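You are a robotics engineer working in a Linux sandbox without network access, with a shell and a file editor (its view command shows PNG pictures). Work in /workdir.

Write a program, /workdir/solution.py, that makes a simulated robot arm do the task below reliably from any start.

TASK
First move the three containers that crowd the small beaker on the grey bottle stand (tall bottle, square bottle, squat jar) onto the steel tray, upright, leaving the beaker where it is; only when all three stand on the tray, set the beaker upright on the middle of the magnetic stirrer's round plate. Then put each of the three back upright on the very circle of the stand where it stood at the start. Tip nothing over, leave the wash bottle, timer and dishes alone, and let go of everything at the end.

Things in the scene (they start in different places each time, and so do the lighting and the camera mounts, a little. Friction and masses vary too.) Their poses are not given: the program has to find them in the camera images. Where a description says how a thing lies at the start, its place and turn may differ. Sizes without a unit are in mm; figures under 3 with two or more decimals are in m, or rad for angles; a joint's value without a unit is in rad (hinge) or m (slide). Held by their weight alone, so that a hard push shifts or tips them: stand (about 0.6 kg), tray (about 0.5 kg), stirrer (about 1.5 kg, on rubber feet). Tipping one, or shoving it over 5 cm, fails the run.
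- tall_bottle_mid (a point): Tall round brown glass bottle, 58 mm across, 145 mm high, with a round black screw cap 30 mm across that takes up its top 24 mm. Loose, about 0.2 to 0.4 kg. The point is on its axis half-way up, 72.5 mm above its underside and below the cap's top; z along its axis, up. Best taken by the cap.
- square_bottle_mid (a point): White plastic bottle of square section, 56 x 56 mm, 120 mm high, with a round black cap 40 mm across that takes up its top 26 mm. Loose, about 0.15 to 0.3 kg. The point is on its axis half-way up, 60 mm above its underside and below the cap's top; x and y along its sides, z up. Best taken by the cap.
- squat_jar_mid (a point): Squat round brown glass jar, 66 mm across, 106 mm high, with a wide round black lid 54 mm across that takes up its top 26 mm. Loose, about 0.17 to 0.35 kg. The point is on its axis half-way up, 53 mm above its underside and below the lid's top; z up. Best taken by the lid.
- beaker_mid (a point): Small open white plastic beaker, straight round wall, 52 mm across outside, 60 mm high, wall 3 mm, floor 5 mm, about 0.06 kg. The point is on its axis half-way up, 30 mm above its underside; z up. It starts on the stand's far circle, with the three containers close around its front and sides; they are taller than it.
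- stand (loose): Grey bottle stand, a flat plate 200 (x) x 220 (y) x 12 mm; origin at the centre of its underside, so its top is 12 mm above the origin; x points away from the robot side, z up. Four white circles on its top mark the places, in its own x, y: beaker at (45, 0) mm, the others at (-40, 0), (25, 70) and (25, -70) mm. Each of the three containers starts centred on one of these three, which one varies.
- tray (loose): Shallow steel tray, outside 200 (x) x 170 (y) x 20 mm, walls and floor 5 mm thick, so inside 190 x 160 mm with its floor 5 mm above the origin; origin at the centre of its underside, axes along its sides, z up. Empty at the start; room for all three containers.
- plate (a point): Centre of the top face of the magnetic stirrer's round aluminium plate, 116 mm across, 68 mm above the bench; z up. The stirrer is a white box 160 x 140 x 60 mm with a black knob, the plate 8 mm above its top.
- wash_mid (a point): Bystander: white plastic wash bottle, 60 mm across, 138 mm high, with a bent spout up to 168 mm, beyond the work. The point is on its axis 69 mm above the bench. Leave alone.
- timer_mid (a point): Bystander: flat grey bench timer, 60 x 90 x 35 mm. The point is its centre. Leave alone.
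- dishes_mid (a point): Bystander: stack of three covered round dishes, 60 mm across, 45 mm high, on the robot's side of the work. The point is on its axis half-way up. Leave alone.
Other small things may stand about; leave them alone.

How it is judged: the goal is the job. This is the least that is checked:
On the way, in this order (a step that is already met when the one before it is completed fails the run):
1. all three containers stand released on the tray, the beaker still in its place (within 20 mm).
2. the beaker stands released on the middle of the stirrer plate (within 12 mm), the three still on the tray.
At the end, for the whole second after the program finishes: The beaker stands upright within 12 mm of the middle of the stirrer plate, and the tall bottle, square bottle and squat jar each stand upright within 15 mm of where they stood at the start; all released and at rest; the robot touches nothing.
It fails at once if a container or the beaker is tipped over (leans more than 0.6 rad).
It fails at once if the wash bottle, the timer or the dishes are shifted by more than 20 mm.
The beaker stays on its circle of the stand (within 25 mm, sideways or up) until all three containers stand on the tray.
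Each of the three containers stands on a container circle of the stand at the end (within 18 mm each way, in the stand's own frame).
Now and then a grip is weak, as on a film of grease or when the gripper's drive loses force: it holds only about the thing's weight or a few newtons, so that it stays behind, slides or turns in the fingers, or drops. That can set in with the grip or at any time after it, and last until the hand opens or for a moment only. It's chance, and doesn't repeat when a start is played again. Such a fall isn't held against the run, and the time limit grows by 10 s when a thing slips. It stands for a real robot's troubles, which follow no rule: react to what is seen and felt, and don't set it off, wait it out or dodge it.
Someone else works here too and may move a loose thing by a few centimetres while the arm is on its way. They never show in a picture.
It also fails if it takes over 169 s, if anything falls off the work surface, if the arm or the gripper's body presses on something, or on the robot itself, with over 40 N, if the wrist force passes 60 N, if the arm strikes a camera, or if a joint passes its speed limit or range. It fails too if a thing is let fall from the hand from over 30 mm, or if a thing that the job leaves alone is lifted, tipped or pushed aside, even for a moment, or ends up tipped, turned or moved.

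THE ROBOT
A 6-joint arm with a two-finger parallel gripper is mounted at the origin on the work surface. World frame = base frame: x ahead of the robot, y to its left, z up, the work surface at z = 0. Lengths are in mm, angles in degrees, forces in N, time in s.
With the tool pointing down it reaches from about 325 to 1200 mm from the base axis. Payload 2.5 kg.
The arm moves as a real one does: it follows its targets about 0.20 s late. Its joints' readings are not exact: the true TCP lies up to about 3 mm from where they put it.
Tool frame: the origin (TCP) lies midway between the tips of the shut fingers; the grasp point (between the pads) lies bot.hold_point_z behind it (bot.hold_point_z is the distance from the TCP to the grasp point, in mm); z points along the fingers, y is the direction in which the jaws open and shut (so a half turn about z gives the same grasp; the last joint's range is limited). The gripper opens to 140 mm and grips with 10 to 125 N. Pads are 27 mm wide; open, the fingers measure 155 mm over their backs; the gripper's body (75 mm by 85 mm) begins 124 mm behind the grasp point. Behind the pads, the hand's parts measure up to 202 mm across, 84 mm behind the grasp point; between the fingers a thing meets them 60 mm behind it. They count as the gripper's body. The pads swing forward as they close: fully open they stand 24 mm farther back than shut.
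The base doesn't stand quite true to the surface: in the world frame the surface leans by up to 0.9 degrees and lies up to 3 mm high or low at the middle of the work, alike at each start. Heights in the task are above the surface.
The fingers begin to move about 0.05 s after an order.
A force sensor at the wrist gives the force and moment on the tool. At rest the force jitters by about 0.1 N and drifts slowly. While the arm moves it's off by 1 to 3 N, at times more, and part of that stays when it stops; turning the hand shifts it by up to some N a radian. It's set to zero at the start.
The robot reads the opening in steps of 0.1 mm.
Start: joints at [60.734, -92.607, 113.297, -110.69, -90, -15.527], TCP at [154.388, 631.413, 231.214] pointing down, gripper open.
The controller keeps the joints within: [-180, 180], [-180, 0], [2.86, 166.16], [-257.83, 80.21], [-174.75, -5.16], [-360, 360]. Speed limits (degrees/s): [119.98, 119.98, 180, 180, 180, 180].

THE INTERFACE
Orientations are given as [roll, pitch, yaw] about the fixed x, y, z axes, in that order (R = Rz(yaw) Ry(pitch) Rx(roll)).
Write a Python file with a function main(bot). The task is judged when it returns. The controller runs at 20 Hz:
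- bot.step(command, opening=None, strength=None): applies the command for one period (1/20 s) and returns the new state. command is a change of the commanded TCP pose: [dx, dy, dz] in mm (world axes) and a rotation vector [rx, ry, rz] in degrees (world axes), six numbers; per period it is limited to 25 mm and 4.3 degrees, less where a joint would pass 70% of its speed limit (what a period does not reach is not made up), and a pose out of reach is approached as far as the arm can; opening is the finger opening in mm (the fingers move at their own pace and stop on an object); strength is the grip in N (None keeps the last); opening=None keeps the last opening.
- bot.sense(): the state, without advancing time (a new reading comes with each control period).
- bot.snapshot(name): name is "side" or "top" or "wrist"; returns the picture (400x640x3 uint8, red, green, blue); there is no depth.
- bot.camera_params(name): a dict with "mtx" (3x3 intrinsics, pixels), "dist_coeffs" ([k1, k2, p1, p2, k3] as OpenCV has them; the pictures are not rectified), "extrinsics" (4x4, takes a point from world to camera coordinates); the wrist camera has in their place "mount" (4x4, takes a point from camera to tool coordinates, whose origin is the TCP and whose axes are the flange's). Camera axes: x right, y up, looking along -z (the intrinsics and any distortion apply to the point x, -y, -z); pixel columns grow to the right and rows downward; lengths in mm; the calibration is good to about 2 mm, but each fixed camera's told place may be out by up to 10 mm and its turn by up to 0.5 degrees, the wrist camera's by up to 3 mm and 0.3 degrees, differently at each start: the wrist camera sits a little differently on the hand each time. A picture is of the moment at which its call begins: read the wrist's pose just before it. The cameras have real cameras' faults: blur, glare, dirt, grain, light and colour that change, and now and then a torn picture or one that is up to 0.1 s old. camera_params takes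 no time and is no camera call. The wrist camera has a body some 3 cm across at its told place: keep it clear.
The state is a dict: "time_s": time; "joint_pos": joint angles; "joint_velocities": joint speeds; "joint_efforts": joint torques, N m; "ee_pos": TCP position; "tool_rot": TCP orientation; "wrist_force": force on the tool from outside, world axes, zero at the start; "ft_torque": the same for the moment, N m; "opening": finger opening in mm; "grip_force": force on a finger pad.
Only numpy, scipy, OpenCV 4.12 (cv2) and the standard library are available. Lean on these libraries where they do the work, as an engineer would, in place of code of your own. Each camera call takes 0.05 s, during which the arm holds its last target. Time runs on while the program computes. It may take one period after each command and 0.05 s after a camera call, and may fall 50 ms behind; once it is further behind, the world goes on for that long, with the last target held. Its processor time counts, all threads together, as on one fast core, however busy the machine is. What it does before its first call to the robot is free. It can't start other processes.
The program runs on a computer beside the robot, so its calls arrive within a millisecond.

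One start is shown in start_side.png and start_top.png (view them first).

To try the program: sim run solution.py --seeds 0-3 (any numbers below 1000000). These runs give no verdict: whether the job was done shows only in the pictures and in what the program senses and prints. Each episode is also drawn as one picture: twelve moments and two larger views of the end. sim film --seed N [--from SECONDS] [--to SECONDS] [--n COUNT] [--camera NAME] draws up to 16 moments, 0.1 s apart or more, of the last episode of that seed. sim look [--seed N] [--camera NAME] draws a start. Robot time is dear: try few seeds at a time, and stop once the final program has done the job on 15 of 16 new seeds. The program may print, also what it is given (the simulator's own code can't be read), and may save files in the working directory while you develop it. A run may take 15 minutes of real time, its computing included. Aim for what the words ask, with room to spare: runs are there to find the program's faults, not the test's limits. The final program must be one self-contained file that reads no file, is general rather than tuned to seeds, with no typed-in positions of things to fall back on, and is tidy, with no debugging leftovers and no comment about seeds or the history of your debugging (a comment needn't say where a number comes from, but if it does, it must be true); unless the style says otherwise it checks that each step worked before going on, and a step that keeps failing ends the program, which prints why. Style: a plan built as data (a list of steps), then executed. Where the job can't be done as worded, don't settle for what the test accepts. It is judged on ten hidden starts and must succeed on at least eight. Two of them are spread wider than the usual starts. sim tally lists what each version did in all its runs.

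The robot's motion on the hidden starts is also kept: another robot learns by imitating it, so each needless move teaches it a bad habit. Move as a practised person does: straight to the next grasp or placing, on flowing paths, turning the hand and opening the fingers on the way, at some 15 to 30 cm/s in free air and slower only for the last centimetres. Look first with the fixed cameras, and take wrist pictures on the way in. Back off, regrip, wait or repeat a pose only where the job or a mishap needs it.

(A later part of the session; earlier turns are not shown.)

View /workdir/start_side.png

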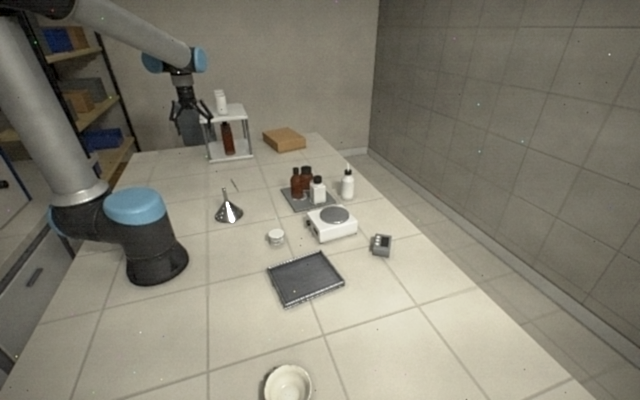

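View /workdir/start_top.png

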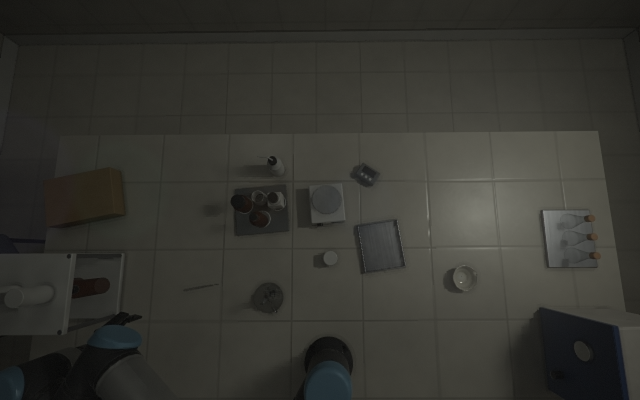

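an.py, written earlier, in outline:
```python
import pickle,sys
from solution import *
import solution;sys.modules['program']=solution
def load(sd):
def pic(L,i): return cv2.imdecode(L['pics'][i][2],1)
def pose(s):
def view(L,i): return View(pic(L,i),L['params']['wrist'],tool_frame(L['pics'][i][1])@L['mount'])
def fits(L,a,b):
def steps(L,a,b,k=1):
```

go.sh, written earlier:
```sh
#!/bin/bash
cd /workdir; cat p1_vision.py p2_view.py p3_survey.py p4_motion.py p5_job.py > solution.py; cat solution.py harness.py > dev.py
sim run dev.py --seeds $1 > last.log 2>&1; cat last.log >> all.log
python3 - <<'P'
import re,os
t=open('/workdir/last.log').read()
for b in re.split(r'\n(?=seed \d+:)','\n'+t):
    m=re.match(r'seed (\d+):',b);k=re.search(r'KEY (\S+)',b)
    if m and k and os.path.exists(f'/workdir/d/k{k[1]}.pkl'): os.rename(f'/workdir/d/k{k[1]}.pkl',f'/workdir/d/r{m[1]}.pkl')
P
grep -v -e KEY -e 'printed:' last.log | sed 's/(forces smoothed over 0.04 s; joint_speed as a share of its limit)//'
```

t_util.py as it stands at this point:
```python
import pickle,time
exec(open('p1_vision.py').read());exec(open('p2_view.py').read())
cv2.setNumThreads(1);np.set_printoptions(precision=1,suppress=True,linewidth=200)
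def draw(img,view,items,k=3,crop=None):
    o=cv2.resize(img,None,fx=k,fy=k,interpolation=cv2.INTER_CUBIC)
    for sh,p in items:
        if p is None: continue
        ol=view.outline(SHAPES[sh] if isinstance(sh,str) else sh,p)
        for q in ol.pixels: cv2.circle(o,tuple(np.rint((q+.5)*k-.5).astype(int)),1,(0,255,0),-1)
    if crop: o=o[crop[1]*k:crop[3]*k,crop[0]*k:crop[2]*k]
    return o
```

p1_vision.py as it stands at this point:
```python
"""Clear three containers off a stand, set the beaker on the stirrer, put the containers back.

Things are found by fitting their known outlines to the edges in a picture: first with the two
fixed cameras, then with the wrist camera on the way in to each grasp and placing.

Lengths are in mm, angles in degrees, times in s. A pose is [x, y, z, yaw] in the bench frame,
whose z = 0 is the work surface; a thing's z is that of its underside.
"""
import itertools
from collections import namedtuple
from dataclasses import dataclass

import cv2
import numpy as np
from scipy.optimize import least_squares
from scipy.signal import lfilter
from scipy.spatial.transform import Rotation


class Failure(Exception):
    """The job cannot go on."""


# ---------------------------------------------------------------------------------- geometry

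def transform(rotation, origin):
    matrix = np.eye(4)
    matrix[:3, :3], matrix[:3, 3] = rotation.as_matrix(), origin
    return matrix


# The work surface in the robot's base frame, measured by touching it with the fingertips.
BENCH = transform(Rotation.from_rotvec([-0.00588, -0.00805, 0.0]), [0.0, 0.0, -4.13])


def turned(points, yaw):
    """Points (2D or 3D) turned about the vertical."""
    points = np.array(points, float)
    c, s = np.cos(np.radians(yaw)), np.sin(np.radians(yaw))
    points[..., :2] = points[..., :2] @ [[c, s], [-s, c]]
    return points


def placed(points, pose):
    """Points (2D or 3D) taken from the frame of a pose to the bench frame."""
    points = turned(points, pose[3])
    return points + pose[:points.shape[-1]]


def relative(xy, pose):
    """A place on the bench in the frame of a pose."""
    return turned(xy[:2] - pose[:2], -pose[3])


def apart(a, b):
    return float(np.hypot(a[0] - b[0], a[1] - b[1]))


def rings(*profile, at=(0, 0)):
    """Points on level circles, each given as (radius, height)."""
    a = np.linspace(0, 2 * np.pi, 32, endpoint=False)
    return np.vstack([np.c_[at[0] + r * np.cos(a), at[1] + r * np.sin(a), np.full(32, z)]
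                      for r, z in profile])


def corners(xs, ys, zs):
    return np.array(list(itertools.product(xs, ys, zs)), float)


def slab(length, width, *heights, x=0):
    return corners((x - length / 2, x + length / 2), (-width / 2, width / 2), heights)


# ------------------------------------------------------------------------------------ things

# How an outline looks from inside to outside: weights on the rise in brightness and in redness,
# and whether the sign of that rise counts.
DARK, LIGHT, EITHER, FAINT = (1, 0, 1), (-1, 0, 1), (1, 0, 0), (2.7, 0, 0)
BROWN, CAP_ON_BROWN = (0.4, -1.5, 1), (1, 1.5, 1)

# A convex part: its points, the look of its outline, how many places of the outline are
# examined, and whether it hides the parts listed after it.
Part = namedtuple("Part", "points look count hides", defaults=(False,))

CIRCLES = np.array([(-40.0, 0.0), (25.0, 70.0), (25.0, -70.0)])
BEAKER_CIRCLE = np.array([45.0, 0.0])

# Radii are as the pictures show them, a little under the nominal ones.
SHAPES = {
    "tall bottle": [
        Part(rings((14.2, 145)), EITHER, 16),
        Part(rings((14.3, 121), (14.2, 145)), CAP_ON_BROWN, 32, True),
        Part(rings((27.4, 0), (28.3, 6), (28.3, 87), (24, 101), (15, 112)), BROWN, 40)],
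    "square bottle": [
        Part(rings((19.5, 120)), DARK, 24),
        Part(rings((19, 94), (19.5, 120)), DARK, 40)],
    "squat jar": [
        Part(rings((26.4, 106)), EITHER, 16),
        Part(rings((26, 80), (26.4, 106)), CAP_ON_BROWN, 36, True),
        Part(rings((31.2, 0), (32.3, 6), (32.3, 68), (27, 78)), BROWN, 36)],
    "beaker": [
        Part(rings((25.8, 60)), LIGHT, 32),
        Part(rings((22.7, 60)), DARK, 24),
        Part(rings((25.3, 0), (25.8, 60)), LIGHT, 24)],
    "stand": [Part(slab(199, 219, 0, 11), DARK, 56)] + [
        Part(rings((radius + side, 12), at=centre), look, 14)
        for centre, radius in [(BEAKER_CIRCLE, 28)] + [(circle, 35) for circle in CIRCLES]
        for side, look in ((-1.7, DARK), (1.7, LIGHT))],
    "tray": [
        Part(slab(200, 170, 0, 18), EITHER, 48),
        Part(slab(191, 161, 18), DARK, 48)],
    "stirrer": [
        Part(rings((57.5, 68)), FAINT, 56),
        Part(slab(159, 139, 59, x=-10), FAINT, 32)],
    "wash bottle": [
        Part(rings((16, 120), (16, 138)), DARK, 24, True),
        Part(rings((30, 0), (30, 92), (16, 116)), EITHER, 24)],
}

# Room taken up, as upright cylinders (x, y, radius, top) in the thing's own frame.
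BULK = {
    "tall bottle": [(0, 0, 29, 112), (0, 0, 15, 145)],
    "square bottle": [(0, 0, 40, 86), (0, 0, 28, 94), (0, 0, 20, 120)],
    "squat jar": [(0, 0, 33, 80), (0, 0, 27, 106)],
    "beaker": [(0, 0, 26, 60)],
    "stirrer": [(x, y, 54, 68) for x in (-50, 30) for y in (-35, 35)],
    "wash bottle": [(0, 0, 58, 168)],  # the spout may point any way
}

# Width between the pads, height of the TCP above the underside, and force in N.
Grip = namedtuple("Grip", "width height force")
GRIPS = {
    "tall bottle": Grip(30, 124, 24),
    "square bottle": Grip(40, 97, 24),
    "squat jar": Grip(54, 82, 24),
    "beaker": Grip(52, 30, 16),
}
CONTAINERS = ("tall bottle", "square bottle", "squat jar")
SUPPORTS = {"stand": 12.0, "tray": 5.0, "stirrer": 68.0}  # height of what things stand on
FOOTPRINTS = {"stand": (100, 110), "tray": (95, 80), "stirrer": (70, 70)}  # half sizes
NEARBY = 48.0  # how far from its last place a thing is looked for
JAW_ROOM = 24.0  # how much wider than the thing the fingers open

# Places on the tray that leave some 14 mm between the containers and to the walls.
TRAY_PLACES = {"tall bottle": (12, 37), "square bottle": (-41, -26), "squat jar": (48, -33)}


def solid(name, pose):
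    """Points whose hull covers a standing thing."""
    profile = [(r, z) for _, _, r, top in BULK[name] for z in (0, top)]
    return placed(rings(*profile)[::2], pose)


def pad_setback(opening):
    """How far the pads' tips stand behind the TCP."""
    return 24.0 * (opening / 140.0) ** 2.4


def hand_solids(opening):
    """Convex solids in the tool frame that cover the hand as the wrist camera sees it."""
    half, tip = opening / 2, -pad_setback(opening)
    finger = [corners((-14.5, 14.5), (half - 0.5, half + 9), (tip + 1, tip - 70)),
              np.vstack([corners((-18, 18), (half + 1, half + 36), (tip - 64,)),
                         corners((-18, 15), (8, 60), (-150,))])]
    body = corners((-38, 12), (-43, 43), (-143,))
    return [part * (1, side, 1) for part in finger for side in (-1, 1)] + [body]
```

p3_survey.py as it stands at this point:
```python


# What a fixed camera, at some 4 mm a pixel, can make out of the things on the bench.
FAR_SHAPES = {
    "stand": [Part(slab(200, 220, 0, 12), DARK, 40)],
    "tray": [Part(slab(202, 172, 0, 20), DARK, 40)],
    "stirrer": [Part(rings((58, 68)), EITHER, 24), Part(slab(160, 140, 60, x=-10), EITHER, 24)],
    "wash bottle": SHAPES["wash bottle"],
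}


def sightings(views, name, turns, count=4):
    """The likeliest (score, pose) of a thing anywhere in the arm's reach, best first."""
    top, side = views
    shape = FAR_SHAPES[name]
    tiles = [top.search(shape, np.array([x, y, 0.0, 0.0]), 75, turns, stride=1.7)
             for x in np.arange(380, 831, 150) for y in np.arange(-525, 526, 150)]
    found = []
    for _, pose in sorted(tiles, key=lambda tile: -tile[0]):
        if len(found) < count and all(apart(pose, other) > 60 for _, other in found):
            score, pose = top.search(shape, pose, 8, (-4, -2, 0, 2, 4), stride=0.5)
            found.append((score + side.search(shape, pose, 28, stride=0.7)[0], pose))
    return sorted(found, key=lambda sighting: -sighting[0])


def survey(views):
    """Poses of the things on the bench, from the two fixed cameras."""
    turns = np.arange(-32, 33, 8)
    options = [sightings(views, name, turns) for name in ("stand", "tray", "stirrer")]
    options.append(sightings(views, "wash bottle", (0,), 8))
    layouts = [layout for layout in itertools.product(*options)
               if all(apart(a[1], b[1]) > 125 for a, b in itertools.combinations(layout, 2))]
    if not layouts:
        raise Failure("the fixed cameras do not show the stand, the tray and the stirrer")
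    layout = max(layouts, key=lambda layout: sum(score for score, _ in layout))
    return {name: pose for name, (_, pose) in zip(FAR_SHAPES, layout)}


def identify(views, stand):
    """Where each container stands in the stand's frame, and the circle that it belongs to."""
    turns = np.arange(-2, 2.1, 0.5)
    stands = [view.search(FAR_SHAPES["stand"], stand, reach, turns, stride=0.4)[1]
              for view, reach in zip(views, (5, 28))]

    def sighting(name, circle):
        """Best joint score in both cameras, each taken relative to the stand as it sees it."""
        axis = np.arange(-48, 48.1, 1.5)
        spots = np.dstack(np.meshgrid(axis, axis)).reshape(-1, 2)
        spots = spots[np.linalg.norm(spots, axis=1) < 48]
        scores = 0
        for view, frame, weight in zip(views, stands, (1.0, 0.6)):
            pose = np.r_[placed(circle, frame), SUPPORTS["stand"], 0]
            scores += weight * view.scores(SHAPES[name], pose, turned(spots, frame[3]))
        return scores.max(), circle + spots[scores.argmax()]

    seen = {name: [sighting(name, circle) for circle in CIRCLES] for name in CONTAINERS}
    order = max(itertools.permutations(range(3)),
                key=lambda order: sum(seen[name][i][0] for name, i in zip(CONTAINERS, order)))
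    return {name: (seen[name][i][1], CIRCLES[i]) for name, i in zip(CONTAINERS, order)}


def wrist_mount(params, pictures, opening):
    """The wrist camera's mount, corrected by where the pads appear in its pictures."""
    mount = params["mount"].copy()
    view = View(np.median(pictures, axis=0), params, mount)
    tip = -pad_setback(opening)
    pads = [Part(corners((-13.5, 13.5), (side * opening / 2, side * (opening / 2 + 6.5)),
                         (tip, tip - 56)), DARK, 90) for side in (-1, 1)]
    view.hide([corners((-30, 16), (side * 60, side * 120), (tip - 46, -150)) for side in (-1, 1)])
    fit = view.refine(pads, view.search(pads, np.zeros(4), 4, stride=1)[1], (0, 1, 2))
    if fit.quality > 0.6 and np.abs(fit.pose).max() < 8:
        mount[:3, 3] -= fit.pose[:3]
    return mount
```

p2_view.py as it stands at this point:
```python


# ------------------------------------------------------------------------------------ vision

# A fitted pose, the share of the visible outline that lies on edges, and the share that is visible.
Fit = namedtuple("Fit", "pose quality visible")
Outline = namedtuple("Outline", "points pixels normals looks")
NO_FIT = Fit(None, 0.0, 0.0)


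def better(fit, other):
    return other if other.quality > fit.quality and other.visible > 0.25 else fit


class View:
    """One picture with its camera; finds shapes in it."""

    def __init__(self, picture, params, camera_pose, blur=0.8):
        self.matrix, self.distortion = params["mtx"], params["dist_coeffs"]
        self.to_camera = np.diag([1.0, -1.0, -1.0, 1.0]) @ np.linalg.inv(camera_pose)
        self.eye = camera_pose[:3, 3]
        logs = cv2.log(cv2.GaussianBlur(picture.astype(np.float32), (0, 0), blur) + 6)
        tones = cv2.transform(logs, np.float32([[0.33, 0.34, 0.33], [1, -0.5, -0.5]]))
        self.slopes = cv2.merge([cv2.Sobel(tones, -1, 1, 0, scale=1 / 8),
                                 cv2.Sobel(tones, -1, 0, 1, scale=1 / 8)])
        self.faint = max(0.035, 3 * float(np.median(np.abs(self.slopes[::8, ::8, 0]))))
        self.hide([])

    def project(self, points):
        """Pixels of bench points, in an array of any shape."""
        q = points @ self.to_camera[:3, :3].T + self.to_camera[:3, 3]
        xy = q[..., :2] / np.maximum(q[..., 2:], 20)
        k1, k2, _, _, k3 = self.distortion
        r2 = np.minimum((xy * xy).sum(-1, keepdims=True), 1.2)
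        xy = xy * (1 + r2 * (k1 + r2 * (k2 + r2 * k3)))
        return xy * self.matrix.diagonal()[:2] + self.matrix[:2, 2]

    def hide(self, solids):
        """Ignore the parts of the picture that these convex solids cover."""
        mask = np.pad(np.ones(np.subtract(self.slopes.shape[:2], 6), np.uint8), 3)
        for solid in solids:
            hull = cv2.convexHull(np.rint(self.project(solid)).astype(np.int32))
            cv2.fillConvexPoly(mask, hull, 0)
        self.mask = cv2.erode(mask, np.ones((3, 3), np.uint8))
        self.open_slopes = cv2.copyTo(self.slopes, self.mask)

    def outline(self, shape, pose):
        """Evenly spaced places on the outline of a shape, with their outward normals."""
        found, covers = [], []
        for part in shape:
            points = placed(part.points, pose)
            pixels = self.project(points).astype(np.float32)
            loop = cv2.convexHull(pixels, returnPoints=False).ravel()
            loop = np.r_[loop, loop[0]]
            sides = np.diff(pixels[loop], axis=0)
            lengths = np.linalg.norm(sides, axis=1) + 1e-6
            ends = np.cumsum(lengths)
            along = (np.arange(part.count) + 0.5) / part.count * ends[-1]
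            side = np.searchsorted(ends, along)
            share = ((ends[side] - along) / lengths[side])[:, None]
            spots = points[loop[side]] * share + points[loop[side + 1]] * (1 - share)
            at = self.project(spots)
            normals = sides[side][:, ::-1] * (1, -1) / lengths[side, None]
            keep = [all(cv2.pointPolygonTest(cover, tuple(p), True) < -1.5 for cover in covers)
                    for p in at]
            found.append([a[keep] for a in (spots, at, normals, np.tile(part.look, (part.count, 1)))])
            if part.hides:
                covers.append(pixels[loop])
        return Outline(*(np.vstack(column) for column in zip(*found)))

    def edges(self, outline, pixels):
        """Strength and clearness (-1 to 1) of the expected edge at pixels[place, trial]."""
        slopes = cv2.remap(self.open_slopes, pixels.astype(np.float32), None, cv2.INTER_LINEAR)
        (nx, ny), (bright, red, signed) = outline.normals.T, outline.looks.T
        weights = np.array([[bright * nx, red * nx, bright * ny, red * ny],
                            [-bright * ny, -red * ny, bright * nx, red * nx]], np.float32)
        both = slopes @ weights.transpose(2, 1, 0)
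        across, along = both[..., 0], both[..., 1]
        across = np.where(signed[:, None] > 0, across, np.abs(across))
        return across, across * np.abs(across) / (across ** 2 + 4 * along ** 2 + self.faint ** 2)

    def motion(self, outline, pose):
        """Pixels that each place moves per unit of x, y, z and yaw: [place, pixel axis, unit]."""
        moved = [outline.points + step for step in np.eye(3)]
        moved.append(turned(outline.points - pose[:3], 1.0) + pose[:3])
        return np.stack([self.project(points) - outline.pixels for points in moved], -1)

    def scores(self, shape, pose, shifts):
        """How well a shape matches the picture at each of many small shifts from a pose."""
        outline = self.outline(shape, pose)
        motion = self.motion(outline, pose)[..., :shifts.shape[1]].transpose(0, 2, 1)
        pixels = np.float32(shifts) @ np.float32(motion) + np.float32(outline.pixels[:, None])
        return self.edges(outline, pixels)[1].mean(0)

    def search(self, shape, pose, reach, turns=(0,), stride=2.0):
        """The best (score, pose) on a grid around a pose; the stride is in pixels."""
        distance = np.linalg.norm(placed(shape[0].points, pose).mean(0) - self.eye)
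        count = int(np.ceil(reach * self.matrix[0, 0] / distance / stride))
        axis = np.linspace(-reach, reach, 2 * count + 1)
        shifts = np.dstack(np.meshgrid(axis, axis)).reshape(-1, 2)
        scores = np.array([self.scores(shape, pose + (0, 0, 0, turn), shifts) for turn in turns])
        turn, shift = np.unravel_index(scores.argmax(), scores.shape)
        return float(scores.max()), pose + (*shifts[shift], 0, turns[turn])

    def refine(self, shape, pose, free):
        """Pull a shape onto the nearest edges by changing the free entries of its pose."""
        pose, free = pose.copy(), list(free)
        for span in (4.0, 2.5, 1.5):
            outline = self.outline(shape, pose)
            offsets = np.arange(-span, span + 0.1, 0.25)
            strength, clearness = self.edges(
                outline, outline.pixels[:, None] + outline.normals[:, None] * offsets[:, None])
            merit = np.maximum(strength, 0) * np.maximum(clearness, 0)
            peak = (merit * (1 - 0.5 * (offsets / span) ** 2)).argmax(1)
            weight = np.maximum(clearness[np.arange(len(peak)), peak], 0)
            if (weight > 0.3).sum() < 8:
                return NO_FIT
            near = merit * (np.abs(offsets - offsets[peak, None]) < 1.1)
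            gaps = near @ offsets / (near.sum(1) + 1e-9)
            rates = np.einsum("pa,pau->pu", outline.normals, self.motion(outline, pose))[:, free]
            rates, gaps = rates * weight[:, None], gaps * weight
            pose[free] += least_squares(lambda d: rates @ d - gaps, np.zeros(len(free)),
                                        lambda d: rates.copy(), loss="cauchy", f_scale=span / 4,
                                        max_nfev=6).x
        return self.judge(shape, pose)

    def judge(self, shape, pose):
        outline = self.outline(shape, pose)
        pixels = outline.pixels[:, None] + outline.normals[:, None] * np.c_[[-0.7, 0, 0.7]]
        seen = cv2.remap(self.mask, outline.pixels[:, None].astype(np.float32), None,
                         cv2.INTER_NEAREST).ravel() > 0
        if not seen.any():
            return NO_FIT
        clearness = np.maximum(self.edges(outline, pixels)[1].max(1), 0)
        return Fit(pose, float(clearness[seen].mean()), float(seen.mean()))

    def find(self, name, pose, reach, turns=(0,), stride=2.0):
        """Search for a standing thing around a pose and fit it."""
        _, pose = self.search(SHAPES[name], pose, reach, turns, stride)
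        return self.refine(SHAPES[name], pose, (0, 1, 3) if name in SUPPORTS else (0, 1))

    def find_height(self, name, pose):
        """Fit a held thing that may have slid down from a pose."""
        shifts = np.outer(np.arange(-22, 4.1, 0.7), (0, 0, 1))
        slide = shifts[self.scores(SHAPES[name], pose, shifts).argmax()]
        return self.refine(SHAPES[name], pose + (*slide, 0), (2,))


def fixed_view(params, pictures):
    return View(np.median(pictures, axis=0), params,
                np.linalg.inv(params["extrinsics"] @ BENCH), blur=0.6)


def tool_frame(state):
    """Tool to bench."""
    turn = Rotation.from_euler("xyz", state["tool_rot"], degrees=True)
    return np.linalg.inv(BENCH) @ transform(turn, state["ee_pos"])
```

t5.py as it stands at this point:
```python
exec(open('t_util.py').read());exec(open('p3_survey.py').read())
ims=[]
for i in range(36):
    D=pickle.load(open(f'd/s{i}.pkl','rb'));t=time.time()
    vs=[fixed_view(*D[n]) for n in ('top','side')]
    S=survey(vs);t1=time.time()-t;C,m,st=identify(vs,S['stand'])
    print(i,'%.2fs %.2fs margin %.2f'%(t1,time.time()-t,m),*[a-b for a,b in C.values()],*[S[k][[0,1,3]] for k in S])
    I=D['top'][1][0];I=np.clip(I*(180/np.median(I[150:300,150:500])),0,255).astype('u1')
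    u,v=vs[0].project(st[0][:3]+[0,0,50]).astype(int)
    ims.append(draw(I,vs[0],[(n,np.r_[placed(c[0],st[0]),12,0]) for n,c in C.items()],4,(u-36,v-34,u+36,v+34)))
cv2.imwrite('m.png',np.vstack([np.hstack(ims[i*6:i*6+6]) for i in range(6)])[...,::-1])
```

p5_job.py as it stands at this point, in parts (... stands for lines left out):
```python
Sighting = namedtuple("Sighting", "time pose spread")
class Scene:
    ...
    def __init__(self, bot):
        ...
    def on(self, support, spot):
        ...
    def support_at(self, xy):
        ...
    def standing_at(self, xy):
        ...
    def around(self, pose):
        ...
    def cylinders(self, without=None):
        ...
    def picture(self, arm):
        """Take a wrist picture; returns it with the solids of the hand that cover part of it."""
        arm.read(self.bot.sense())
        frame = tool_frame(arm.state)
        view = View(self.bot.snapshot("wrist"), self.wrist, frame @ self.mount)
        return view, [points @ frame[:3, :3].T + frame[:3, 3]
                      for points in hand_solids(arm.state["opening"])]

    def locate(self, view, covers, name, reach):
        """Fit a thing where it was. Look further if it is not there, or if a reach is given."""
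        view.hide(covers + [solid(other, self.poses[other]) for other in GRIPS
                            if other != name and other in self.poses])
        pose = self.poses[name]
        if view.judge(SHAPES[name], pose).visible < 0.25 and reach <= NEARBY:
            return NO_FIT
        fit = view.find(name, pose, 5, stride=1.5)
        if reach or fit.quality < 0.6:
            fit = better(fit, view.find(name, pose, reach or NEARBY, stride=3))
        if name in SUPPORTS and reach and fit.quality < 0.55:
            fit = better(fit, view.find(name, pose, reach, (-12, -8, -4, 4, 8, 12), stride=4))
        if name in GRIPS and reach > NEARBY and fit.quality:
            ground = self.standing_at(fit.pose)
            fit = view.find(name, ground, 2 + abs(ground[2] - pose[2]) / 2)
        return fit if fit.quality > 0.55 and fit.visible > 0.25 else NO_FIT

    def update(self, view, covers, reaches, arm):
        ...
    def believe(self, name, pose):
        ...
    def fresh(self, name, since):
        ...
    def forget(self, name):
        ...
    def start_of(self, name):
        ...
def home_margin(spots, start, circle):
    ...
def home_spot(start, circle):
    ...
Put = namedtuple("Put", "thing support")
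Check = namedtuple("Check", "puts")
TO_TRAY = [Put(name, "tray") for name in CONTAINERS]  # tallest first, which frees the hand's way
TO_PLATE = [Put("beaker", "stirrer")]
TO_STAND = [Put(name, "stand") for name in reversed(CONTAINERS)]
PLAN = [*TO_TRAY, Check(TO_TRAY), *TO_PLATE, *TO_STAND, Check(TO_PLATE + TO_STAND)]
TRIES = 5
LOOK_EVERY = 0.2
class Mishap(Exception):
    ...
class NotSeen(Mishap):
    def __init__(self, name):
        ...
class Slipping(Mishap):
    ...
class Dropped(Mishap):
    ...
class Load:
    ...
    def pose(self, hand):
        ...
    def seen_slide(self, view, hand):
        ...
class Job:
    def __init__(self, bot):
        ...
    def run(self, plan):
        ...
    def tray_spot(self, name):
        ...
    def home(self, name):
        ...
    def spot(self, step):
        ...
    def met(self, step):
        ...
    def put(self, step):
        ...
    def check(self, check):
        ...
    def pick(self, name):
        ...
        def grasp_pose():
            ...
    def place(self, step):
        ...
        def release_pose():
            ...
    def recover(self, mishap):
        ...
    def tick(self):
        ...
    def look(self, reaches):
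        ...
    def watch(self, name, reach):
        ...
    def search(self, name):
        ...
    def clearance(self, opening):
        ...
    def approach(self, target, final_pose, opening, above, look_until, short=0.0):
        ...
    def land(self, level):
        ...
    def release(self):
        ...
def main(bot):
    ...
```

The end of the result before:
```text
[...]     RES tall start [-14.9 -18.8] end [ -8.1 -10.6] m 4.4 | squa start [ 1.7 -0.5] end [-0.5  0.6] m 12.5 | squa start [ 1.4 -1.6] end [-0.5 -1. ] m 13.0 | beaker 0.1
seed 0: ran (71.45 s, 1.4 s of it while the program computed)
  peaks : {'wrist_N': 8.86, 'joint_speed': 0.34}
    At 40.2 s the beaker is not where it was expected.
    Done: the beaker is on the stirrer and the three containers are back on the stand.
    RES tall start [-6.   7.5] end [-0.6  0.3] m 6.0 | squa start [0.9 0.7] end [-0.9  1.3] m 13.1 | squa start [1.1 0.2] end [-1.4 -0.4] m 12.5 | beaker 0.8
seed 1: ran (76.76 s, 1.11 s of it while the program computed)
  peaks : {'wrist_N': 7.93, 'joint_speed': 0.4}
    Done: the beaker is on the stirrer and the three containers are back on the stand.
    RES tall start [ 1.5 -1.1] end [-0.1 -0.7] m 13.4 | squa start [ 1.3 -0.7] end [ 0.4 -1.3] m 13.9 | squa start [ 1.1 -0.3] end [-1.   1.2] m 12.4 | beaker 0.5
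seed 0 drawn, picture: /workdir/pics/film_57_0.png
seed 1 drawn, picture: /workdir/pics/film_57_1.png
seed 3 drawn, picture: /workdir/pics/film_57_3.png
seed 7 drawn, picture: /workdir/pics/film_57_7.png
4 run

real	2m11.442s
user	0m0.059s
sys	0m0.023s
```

```bash
cd /workdir; python3 - <<'E'
from an import *
for sd in (7,3,0,1):
    L=load(sd);print(sd,[(n,round(float(f[1]),1),round(float(f[0]),1)) for k,(i,n,o,p,f) in enumerate(L['hand']) if k==0 or L['hand'][k-1][1]!=n or abs(f[0])>1.5])
L=load(7);fits(L,35.5,40.5);fits(L,62,70)
i=[k for k,x in enumerate(L['pics']) if 36.5<x[1]['time_s']<38.1];sheet(L,[i[0],i[2],i[-1]],'m2.png',(230,100,450,330),3)
E
```

View /workdir/m2.png

View /workdir/pics/film_57_3.png

```text
7 [('tall bottle', 0.8, 0.3), ('square bottle', 0.2, 0.3), ('squat jar', 0.4, 0.2), ('beaker', 0.3, -0.1), ('squat jar', 0.5, 0.4), ('square bottle', 0.1, 0.1), ('tall bottle', 0.2, -0.0)]
3 [('tall bottle', 0.5, 0.3), ('square bottle', 0.1, 0.3), ('squat jar', 0.4, 0.2), ('beaker', 0.2, -0.0), ('squat jar', 0.6, 0.4), ('square bottle', 0.1, 0.2), ('tall bottle', 0.4, 0.3)]
0 [('tall bottle', 0.6, 0.4), ('square bottle', 0.1, 0.3), ('squat jar', 0.5, 0.2), ('beaker', 0.0, 0.4), ('squat jar', 0.3, 0.4), ('square bottle', 0.1, 0.1), ('tall bottle', 0.2, 0.1)]
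1 [('tall bottle', 0.7, 0.1), ('square bottle', -0.0, 0.1), ('squat jar', 0.3, 0.2), ('beaker', 0.2, 0.1), ('squat jar', 0.3, 0.2), ('square bottle', 0.1, 0.2), ('tall bottle', 0.5, -0.4)]
98 35.58 [621.2  10.3 160.4   0. ] | stirr [624.4 -88.4  -8.4] q0.60 v0.64 22
99 35.78 [623.3 -36.2 161.1  -0. ] | stirr [623.8 -88.1  -9.1] q0.65 v0.57 22
100 35.98 [623.9 -70.1 159.8  -0. ] | stirr [625.  -88.7  -6.8] q0.74 v0.65 11
101 36.18 [623.8 -84.5 149.4  -0. ] | stirr [624.  -88.3  -5.9] q0.77 v0.65 15
102 36.38 [623.9 -87.7 132.6  -0. ] | stirr [628.5 -90.5  -7.5] q0.67 v0.66 15
103 36.58 [623.7 -88.1 118.8  -0. ] | stirr [624.2 -88.4  -5.6] q0.74 v0.62 20
104 37.38 [623.5 -88.1  98.6   0. ] | beake None q0.00 v0.00 28
105 37.48 [623.4 -88.1  98.6   0. ] | beake None q0.00 v0.00 31
106 37.58 [623.4 -88.   98.7   0. ] | beake None q0.00 v0.00 24
107 37.68 [623.4 -88.   98.7   0. ] | beake None q0.00 v0.00 30
108 37.78 [623.4 -88.   98.7   0. ] | beake None q0.00 v0.00 27
109 37.88 [623.4 -88.   98.7  -0. ] | beake None q0.00 v0.00 27
110 39.58 [584.2 -88.4 221.5  -0. ] | beake [622.7 -88.2] q0.87 v1.00 99
111 39.73 [584.1 -88.4 220.3   0. ] | beake [622.7 -88.2] q0.87 v1.00 65
170 62.28 [ 461.5 -410.9  129.3    0. ]
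171 62.73 [ 461.2 -410.1  141.1   -0. ]
172 63.13 [ 467.  -382.1  195.3   -0. ]
173 63.53 [ 483.7 -292.3  209.7   -0. ]
174 63.93 [ 502.4 -190.4  210.    -0. ]
175 64.28 [ 518.7 -101.6  210.    -0. ] | stand [558.2 187.5  -9.3] q0.66 v0.67 28 | squar None q0.00 v0.00 4 | squat None q0.00 v0.00 0
176 64.48 [527.4 -53.  210.   -0. ] | stand [560.2 196.2  -9.2] q0.73 v0.58 23 | squar [518.9 217.8] q0.79 v0.52 8 | squat None q0.00 v0.00 7
177 64.68 [536.6  -2.5 210.   -0. ] | stand [558.8 187.5  -9.2] q0.63 v0.69 27 | squar [518.3 208.9] q0.72 v1.00 6 | squat [593.4 254.5] q0.82 v0.78 5
178 64.88 [545.1  49.  210.    0. ] | stand [559.3 187.9  -9.2] q0.65 v0.64 25 | squar [518.8 209. ] q0.73 v1.00 6 | squat [593.7 253.7] q0.78 v1.00 8
179 65.08 [552.4  92.7 209.6   0. ] | stand [559.6 188.7  -9.4] q0.77 v0.60 31 | squar [518.8 208.4] q0.81 v0.97 3 | squat [594.2 251.3] q0.78 v1.00 7
180 65.28 [556.7 116.2 202.3   0. ] | stand [559.8 189.   -9.5] q0.80 v0.57 27 | squar [518.3 207.2] q0.83 v0.55 8 | squat [594.5 252.4] q0.82 v1.00 3
181 65.48 [558.2 124.6 182.8   0. ] | stand [560.1 189.1  -9.4] q0.81 v0.54 35 | squar [518.7 207.5] q0.87 v0.41 7 | squat [594.9 252.5] q0.83 v1.00 11
182 65.68 [558.4 126.5 164.4   0. ] | stand [560.3 189.2  -9.4] q0.81 v0.55 23 | squar [519.  207.4] q0.83 v0.34 7 | squat [595.1 252.5] q0.83 v1.00 8
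183 66.78 [559.  127.  135.4   0. ] | tall  [559.3 127.5] q0.83 v0.87 11
184 66.88 [559.  127.  135.4   0. ] | tall  [559.3 127.5] q0.84 v0.91 7
```

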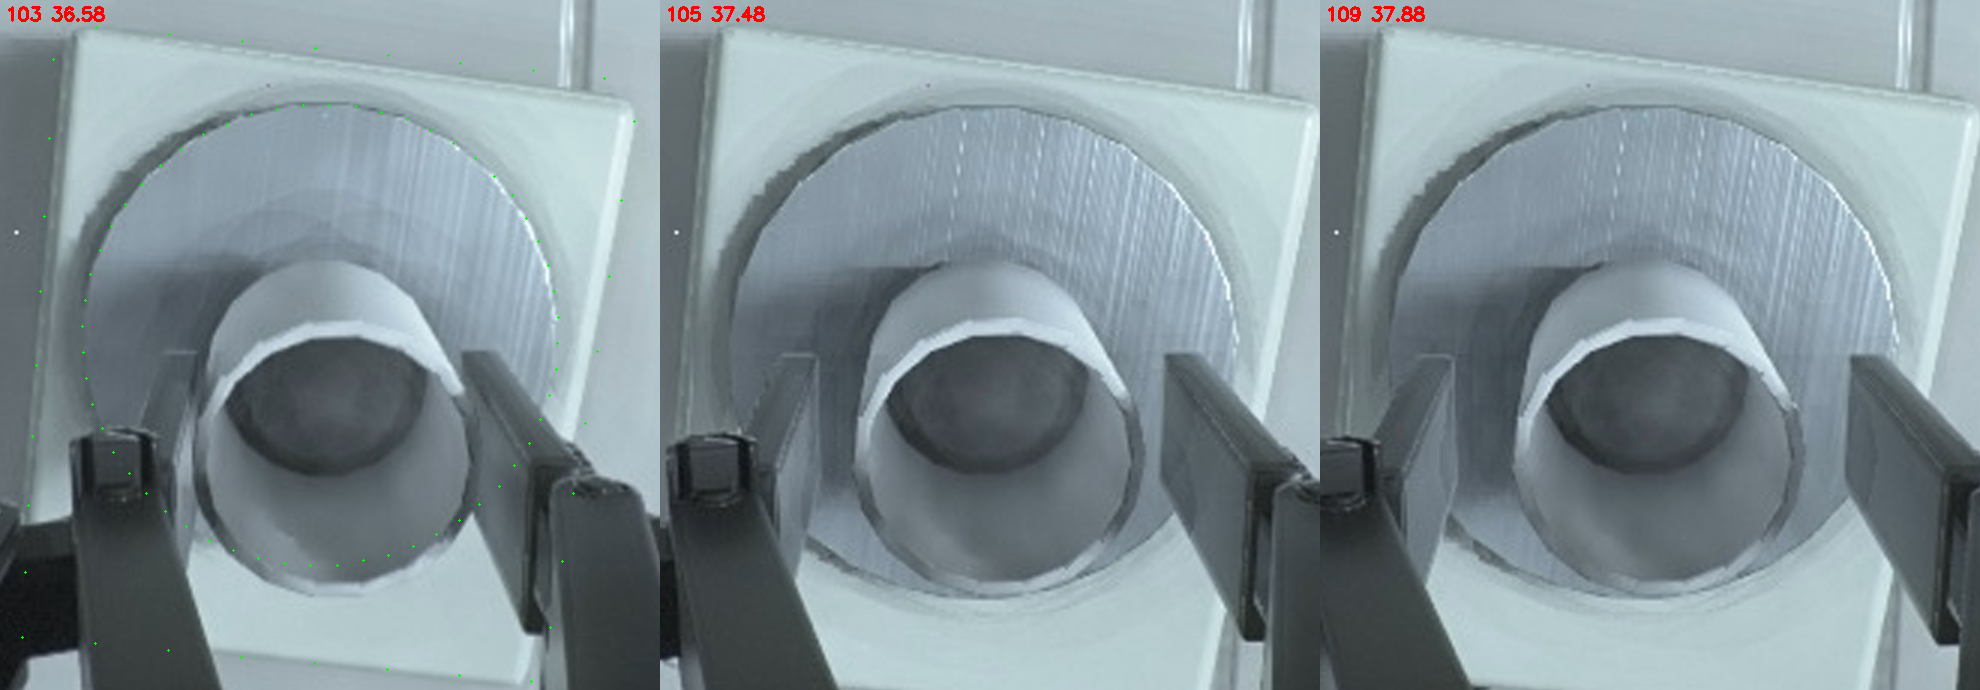

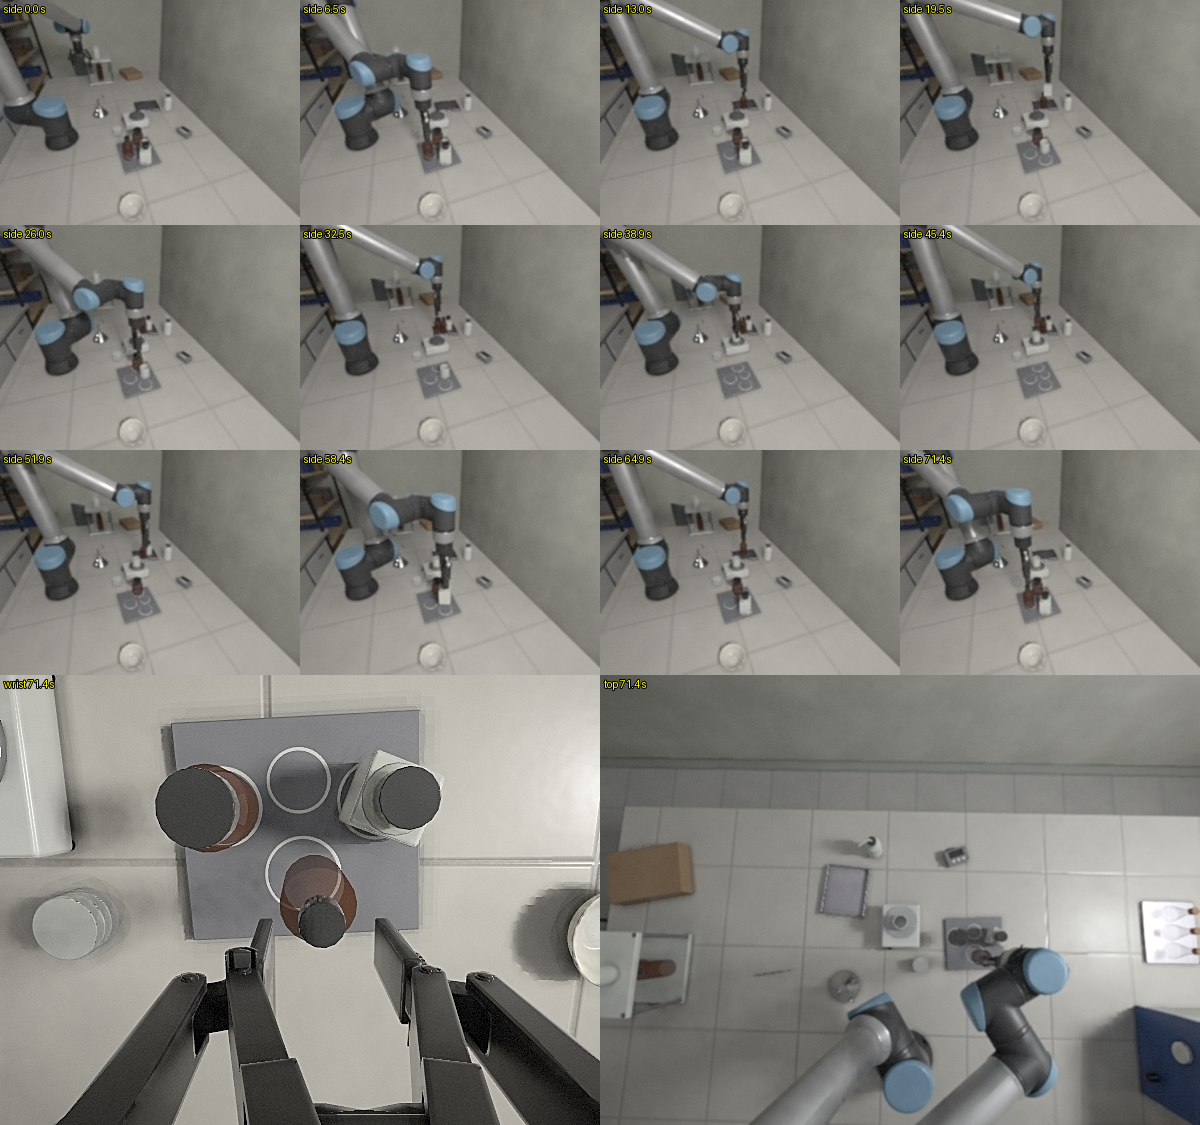

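```bash
cd /workdir; python3 - <<'E'
from an import *
np.set_printoptions(precision=2)
Ls={s:load(s) for s in (0,1,3,7)}
def cov(L,i):
    s=L['pics'][i][1];f=tool_frame(s);return [p@f[:3,:3].T+f[:3,3] for p in hand_solids(s['opening'])]
# tilt + height error by regression on slow frames
for sd,L in Ls.items():
    picks=[t for t,n,a in L['ev'] if n in('place',)];A=[];b=[];keys={}
    for i,n,f,t in L['fits']:
        s=L['pics'][i][1];p=pose(s)
        if f[0] is None or f[1]<.72 or np.abs(s['joint_velocities']).max()>9 or n in('tray','wash bottle'):continue
        k=keys.setdefault((n,0 if n in SUPPORTS else sum(t<s['time_s'] for t in picks)),len(keys))
        h={'stand':12,'stirrer':68}.get(n) or f[0][2]+BULK[n][-1][3]*.85
        eye=(tool_frame(s)@L['mount'])[:3,3];d=eye[2]-h;r=(f[0][:2]-eye[:2])/d
        for ax in (0,1):
            row=np.zeros(203);e=turned(np.eye(2),p[3])[:,ax];row[:2]=e*(d-200)*np.pi/180;row[2]=r[ax];row[3+2*k+ax]=1;A.append(row);b.append(f[0][ax])
    A=np.array(A);b=np.array(b);w=np.ones(len(b))
    for _ in range(8):x=np.linalg.lstsq(A*w[:,None],b*w)[0];e=A@x-b;w=1/np.sqrt(1+(e/.4)**2)
    print(sd,'tilt deg',x[:2],'dz',x[2].round(2),'rms',np.median(abs(e)).round(2),len(b))
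V=dict(old=SHAPES['beaker'])
for w in (1,1.7):
    U=(w,0,0);V['u%s'%w]=[Part(rings((25.8,60)),U,32),Part(rings((22.7,60)),U,24),Part(rings((25.3,0),(25.8,60)),U,24)]
    V['m%s'%w]=[Part(rings((25.8,60)),U,32),Part(rings((22.7,60)),U,24),Part(rings((25.3,0),(25.8,60)),(-w,0,1),24)]
for nm,sh in V.items():
  SHAPES['beaker']=sh;Q=[];E=[];F=[];N=[]
  for sd,L in Ls.items():
    tb=[t for t,n,a in L['ev'] if n=='place' and 'beaker' in a[0]][0];last=[f[0] for i,n,f,t in L['fits'] if n=='beaker' and f[0] is not None and L['pics'][i][1]['time_s']<tb][-1]
    for i,n,f,t in L['fits']:
        s=L['pics'][i][1]
        if n!='beaker' or s['time_s']<tb-4:continue
        true=last if s['time_s']<tb else L['poses']['beaker']
        if s['time_s']>tb+9:continue
        v=view(L,i);v.hide(cov(L,i));g=v.find('beaker',true+(20,-15,0,0),48,stride=3)
        if g.visible>.5:(Q if s['time_s']<tb else N).append(g.quality);E.append(apart(g.pose,true))
        g=v.find('beaker',true+(-10,75,0,0),48,stride=3);F.append(g.quality*(g.visible>.25))
  print(nm,'stand',np.percentile(Q,(0,10,50)),'plate',np.percentile(N,(0,10,50)),'err',np.percentile(E,(50,90,100)),'false',np.percentile(F,(50,90,100)))
E
```

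```text
0 tilt deg [-0.43  0.31] dz -1.56 rms 0.02 52
1 tilt deg [-0.45  0.56] dz 2.21 rms 0.02 64
3 tilt deg [-0.67  0.13] dz 4.1 rms 0.04 68
7 tilt deg [-1.6   0.63] dz -0.32 rms 0.04 82
old stand [0.41 0.49 0.6 ] plate [0.4  0.41 0.54] err [1.08 2.21 3.27] false [0.3  0.5  0.65]
u1 stand [0.44 0.54 0.69] plate [0.55 0.57 0.62] err [ 1.2   2.51 58.54] false [0.44 0.62 0.65]
m1 stand [0.44 0.54 0.66] plate [0.52 0.52 0.6 ] err [ 1.2   2.45 19.13] false [0.35 0.56 0.63]
u1.7 stand [0.54 0.64 0.78] plate [0.67 0.68 0.71] err [ 1.19  2.57 58.56] false [0.46 0.67 0.71]
m1.7 stand [0.52 0.62 0.75] plate [0.6  0.61 0.68] err [ 1.2   2.48 18.48] false [0.39 0.6  0.67]
```

```bash
cd /workdir; cat > t7.py <<'E'
from an import *
np.set_printoptions(precision=2)
Ls={s:load(s) for s in (0,1,3,7)}
def cov(L,i):
    s=L['pics'][i][1];f=tool_frame(s);return [p@f[:3,:3].T+f[:3,3] for p in hand_solids(s['opening'])]
V=dict(old=SHAPES['beaker'])
for w in (1,1.6):
    D,Li=(w,0,1),(-w,0,1)
    V['s%s'%w]=[Part(rings((25.8,60)),Li,32),Part(rings((22.7,60)),D,24),Part(rings((25.3,0),(25.8,60)),Li,24)]
    V['f%s'%w]=V['s%s'%w]+[Part(rings((22,5)),D,16)]
    V['h%s'%w]=[Part(rings((25.8,60)),Li,24),Part(rings((22.7,60)),D,24),Part(rings((25.3,0),(25.8,60)),Li,48)]
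for nm,sh in V.items():
  SHAPES['beaker']=sh;Q=[];E=[];F=[];S=[]
  for sd,L in Ls.items():
    tb=[t for t,n,a in L['ev'] if n=='place' and 'beaker' in a[0]][0];true=[f[0] for i,n,f,t in L['fits'] if n=='beaker' and f[0] is not None and L['pics'][i][1]['time_s']<tb][-1]
    for i,n,f,t in L['fits']:
        s=L['pics'][i][1]
        if n!='beaker' or not tb-4<s['time_s']<tb:continue
        v=view(L,i);v.hide(cov(L,i));g=v.find('beaker',true+(20,-15,0,0),48,stride=3)
        if g.visible>.5:Q.append(g.quality);E.append(apart(g.pose,true));S.append(np.abs(s['joint_velocities']).max()<9)
        for d in ((-10,75),(-10,-75),(-80,0)):
            g=v.find('beaker',true+(*d,0,0),48,stride=3);F.append(g.quality*(g.visible>.25))
  print(nm,'true',np.percentile(Q,(0,10,50)),'slow',np.percentile(np.array(Q)[S],(0,50)),'err',np.percentile(E,(50,90,100)),'false',np.percentile(F,(50,90,100)))
SHAPES['beaker']=V['old']
# start offsets against an extra camera tilt
for tilt in ((0,0),(.25,.55),(-.25,-.55)):
  for sd,L in Ls.items():
    P=dict(L['params']['wrist']);M=P['mount'].copy();M[:3,:3]=Rotation.from_rotvec((*tilt,0),degrees=True).as_matrix()@M[:3,:3];P['mount']=M
    M=wrist_mount(P,[pic(L,i) for i in (6,7,8)],140);o={}
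    tp=[t for t,n,a in L['ev'] if n=='place']
    for i,(c,s,_) in enumerate(L['pics']):
        F={n:f[0] for j,n,f,t in L['fits'] if j==i and f[0] is not None}
        if 'stand' not in F or s['time_s']>tp[2] or np.abs(s['joint_velocities']).max()>12:continue
        v=View(pic(L,i),P,tool_frame(s)@M);v.hide(cov(L,i)+[solid(n,p) for n,p in F.items() if n in GRIPS]);S=v.find('stand',F['stand'],4,stride=1).pose
        for n in CONTAINERS:
            if n in F:
                v.hide(cov(L,i));q=relative(v.find(n,F[n],4,stride=1).pose,S);o.setdefault(n,[]).append(q-CIRCLES[np.linalg.norm(CIRCLES-q,axis=1).argmin()])
    print(tilt,sd,(M[:3,3]-P['mount'][:3,3]),*[(np.median(x,0),np.std(x,0).max().round(1).item()) for x in o.values()])
E
python3 t7.py
```

```text
old true [0.41 0.49 0.6 ] slow [0.58 0.74] err [1.11 2.24 3.27] false [0.37 0.52 0.65]
s1 true [0.41 0.49 0.6 ] slow [0.58 0.74] err [1.11 2.24 3.27] false [0.37 0.52 0.65]
f1 true [0.38 0.42 0.54] slow [0.53 0.66] err [1.12 2.27 3.22] false [0.32 0.42 0.57]
h1 true [0.41 0.48 0.59] slow [0.57 0.73] err [1.14 2.29 3.02] false [0.36 0.47 0.51]
s1.6 true [0.46 0.56 0.67] slow [0.65 0.79] err [1.12 2.58 3.25] false [0.39 0.57 0.68]
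f1.6 true [0.43 0.5  0.59] slow [0.59 0.72] err [1.12 2.25 3.24] false [0.36 0.47 0.6 ]
h1.6 true [0.46 0.57 0.65] slow [0.64 0.78] err [1.15 2.2  2.98] false [0.4  0.52 0.57]
(0, 0) 0 [ 0.7  -0.2   3.93] (array([1.29, 1.33]), 0.0) (array([1.1 , 0.37]), 0.6)
(0, 0) 1 [0.53 2.29 3.7 ] (array([ 1.85, -1.09]), 0.0) (array([1.16, 0.29]), 0.7) (array([ 1.18, -0.61]), 0.1)
(0, 0) 3 [-0.91  0.45  4.55] (array([-14.95, -18.93]), 0.0) (array([ 1.4 , -0.72]), 0.6) (array([ 1.03, -2.04]), 1.1)
(0, 0) 7 [-0.7   1.03  4.06] (array([-29.13,   8.6 ]), 0.1) (array([-6.49, 21.94]), 0.5) (array([1.17, 0.14]), 0.9)
(0.25, 0.55) 0 [-1.08  0.72  3.06] (array([0.41, 0.66]), 0.1) (array([ 0.19, -0.61]), 0.2)
(0.25, 0.55) 1 [-1.17  3.29  3.06] (array([ 0.51, -1.34]), 0.1) (array([-0.18, -0.05]), 0.7) (array([ 0.08, -0.96]), 0.0)
(0.25, 0.55) 3 [-2.66  1.35  3.64] (array([-15.97, -19.07]), 0.0) (array([ 0.17, -1.26]), 0.6) (array([ 0.07, -1.98]), 1.3)
(0.25, 0.55) 7 [-2.39  1.75  2.71] (array([-30.43,   7.74]), 0.1) (array([-7.83, 21.22]), 0.4) (array([ 0.2 , -0.48]), 0.5)
(-0.25, -0.55) 0 [ 2.58 -1.15  4.74] (array([2.35, 2.37]), 0.1) (array([1.57, 0.9 ]), 0.7)
(-0.25, -0.55) 1 [2.19 1.31 4.52] (array([ 3.13, -0.91]), 0.0) (array([1.49, 0.71]), 0.8) (array([ 2.28, -0.32]), 0.1)
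(-0.25, -0.55) 3 [ 0.84 -0.42  5.28] (array([-13.43, -18.5 ]), 0.0) (array([ 2.49, -0.14]), 0.7) (array([ 1.93, -1.77]), 1.5)
(-0.25, -0.55) 7 [1.05 0.13 4.85] (array([-27.8 ,   9.48]), 0.1) (array([-5.34, 22.78]), 0.6) (array([2.17, 0.73]), 1.2)
```

```bash
cd /workdir; python3 - <<'E'
s=open('p1_vision.py').read()
s=s.replace('''        Part(rings((25.8, 60)), LIGHT, 32),
        Part(rings((22.7, 60)), DARK, 24),
        Part(rings((25.3, 0), (25.8, 60)), LIGHT, 24)],''','''        Part(rings((25.8, 60)), FAINTLY_LIGHT, 24),
        Part(rings((22.7, 60)), FAINTLY_DARK, 24),
        Part(rings((25.3, 0), (25.8, 60)), FAINTLY_LIGHT, 48)],''')
s=s.replace("DARK, LIGHT, EITHER, FAINT = (1, 0, 1), (-1, 0, 1), (1, 0, 0), (2.7, 0, 0)","DARK, LIGHT, EITHER = (1, 0, 1), (-1, 0, 1), (1, 0, 0)\nFAINTLY_DARK, FAINTLY_LIGHT, FAINT = (1.6, 0, 1), (-1.6, 0, 1), (2.5, 0, 0)")
s=s.replace("slab(159, 139, 59, x=-10)","slab(158, 138, 59, x=-11)")
s=s.replace('''EITHER, 24)],
}
''','''EITHER, 24)],
}
# In the shade of the fingers the beaker's rim may look lighter or darker than what is around it.
SHADED_SHAPES = SHAPES | {"beaker": [part._replace(look=FAINT) for part in SHAPES["beaker"]]}
''')
s=s.replace('''-4.13])
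''','''-4.13])
# The wrist camera's lasting turn against its told mount, measured from the parallax in its pictures.
WRIST_TILT = Rotation.from_rotvec([-0.1, 0.6, 0.0], degrees=True).as_matrix()
''')
open('p1_vision.py','w').write(s)
s=open('p2_view.py').read()
s=s.replace("SHAPES[name]","self.shapes[name]").replace("blur=0.8):\n","blur=0.8, shapes=SHAPES):\n        self.shapes = shapes\n")
s=s.replace('''def better(fit, other):
    return other if other.quality > fit.quality and other.visible > 0.25 else fit''','''def better(fit, other):
    """The other fit if it is clearly the better one."""
    return other if other.quality > fit.quality + 0.03 and other.visible > 0.25 else fit''')
open('p2_view.py','w').write(s)
s=open('p3_survey.py').read()
s=s.replace('''.copy()
    view = View(''','''.copy()
    mount[:3, :3] = WRIST_TILT @ mount[:3, :3]
    view = View(''')
open('p3_survey.py','w').write(s)
s=open('p5_job.py').read()
s=s.replace('''        view = View(self.bot.snapshot("wrist"), self.wrist, frame @ self.mount)
''','''        beaker = self.poses.get("beaker", arm.pose)
        shaded = apart(beaker, arm.pose) < 10 and arm.pose[2] < beaker[2] + 55
        view = View(self.bot.snapshot("wrist"), self.wrist, frame @ self.mount,
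                    shapes=SHADED_SHAPES if shaded else SHAPES)
''')
s=s.replace('''        return fit if fit.quality > 0.55 and fit.visible > 0.25 else NO_FIT
''','''        if fit.visible < 0.25 or fit.quality < (0.52 if apart(fit.pose, pose) < 6 else 0.6):
            return NO_FIT
        return fit
''')
open('p5_job.py','w').write(s)
E
time ./go.sh 19,24,26,30,32,11,14,16
```

```text
seed 19: ran (68.65 s, 0.9 s of it while the program computed)
  peaks : {'wrist_N': 7.6, 'joint_speed': 0.36}
    The square bottle began 19 mm off its circle's centre; it goes back 8 mm off it.
    Done: the beaker is on the stirrer and the three containers are back on the stand.
    RES tall start [-0.1  0.4] end [-0.1 -0.4] m 14.1 | squa start [-12.3 -14.1] end [-5.7 -4.6] m 3.4 | squa start [-0.3 -0.3] end [ 0.2 -1. ] m 14.2 | beaker 1.3
seed 24: ran (69.39 s, 1.09 s of it while the program computed)
  peaks : {'wrist_N': 7.43, 'joint_speed': 0.27}; upsets: ['tray was moved 35 mm at 9.1 s']
    The squat jar began 32 mm off its circle's centre; it goes back 21 mm off it.
    The square bottle began 14 mm off its circle's centre; it goes back 3 mm off it.
    Done: the beaker is on the stirrer and the three containers are back on the stand.
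    RES tall start [0.2 0.2] end [0.4 0.3] m 14.8 | squa start [13.5  0.9] end [3.  1.9] m 4.4 | squa start [-14.9  28.4] end [-13.9  15.5] m 2.1 | beaker 0.5
seed 26: ran (72.97 s, 1.42 s of it while the program computed)
  peaks : {'wrist_N': 5.97, 'joint_speed': 0.33}
    Done: the beaker is on the stirrer and the three containers are back on the stand.
    RES tall start [-3.6 -1.6] end [ 0.2 -0.5] m 11.1 | squa start [-0.4 -0.3] end [ 0.1 -0.7] m 14.3 | squa start [ 0.4 -0. ] end [-0.6  0.7] m 13.7 | beaker 0.2
seed 30: ran (62.68 s, 1.18 s of it while the program computed)
  peaks : {'wrist_N': 8.05, 'joint_speed': 0.3}
    The square bottle began 36 mm off its circle's centre; it goes back 21 mm off it.
    Done: the beaker is on the stirrer and the three containers are back on the stand.
    RES tall start [-1.5  3. ] end [0.2 0.2] m 11.7 | squa start [-11.6 -33.9] end [-11.4 -17.5] m -1.4 | squa start [-0.1 -0. ] end [ 0.1 -1.2] m 13.8 | beaker 0.4
seed 32: ran (62.53 s, 1.53 s of it while the program computed)
  peaks : {'wrist_N': 9.86, 'joint_speed': 0.43}
    Done: the beaker is on the stirrer and the three containers are back on the stand.
    RES tall start [0.4 0.1] end [ 0.2 -0.3] m 14.6 | squa start [-0.2  0.3] end [-0.1  0.7] m 14.6 | squa start [ 0.2 -1.8] end [-0.   0.2] m 13.0 | beaker 0.1
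seed 11: ran (71.4 s, 1.3 s of it while the program computed)
  peaks : {'wrist_N': 7.33, 'joint_speed': 0.28}
    Done: the beaker is on the stirrer and the three containers are back on the stand.
    RES tall start [-0.   1.1] end [0.  0.8] m 14.7 | squa start [0.4 1.6] end [-1.8  2.1] m 12.7 | squa start [-0.3  1. ] end [-0.8  0.2] m 14.0 | beaker 0.3
seed 14: ran (76.58 s, 1.97 s of it while the program computed)
  peaks : {'wrist_N': 9.22, 'joint_speed': 0.41}
    Done: the beaker is on the stirrer and the three containers are back on the stand.
    RES tall start [0.3 0.1] end [-0.3 -0.4] m 14.2 | squa start [-0.3 -0.6] end [-0.6 -1.2] m 14.4 | squa start [-7.6  4.5] end [0.3 0.1] m 6.0 | beaker 0.3
seed 16: ran (76.37 s, 1.62 s of it while the program computed)
  peaks : {'wrist_N': 8.75, 'joint_speed': 0.33}; upsets: ['tray was moved 20 mm at 9.5 s']
    The square bottle began 26 mm off its circle's centre; it goes back 15 mm off it.
    At 68.7 s the square bottle is no longer in its place.
    Done: the beaker is on the stirrer and the three containers are back on the stand.
    RES tall start [0.6 1. ] end [ 0.9 -0.9] m 13.1 | squa start [24.9  7.2] end [14.1  6.2] m 3.9 | squa start [0.7 1.1] end [0.8 1.4] m 14.7 | beaker 0.4
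seed 11 drawn, picture: /workdir/pics/film_65_11.png
seed 14 drawn, picture: /workdir/pics/film_65_14.png
seed 16 drawn, picture: /workdir/pics/film_65_16.png
seed 19 drawn, picture: /workdir/pics/film_65_19.png
seed 24 drawn, picture: /workdir/pics/film_65_24.png
seed 26 drawn, picture: /workdir/pics/film_65_26.png
seed 30 drawn, picture: /workdir/pics/film_65_30.png
seed 32 drawn, picture: /workdir/pics/film_65_32.png
8 run

real	5m22.440s
user	0m0.075s
sys	0m0.014s
```

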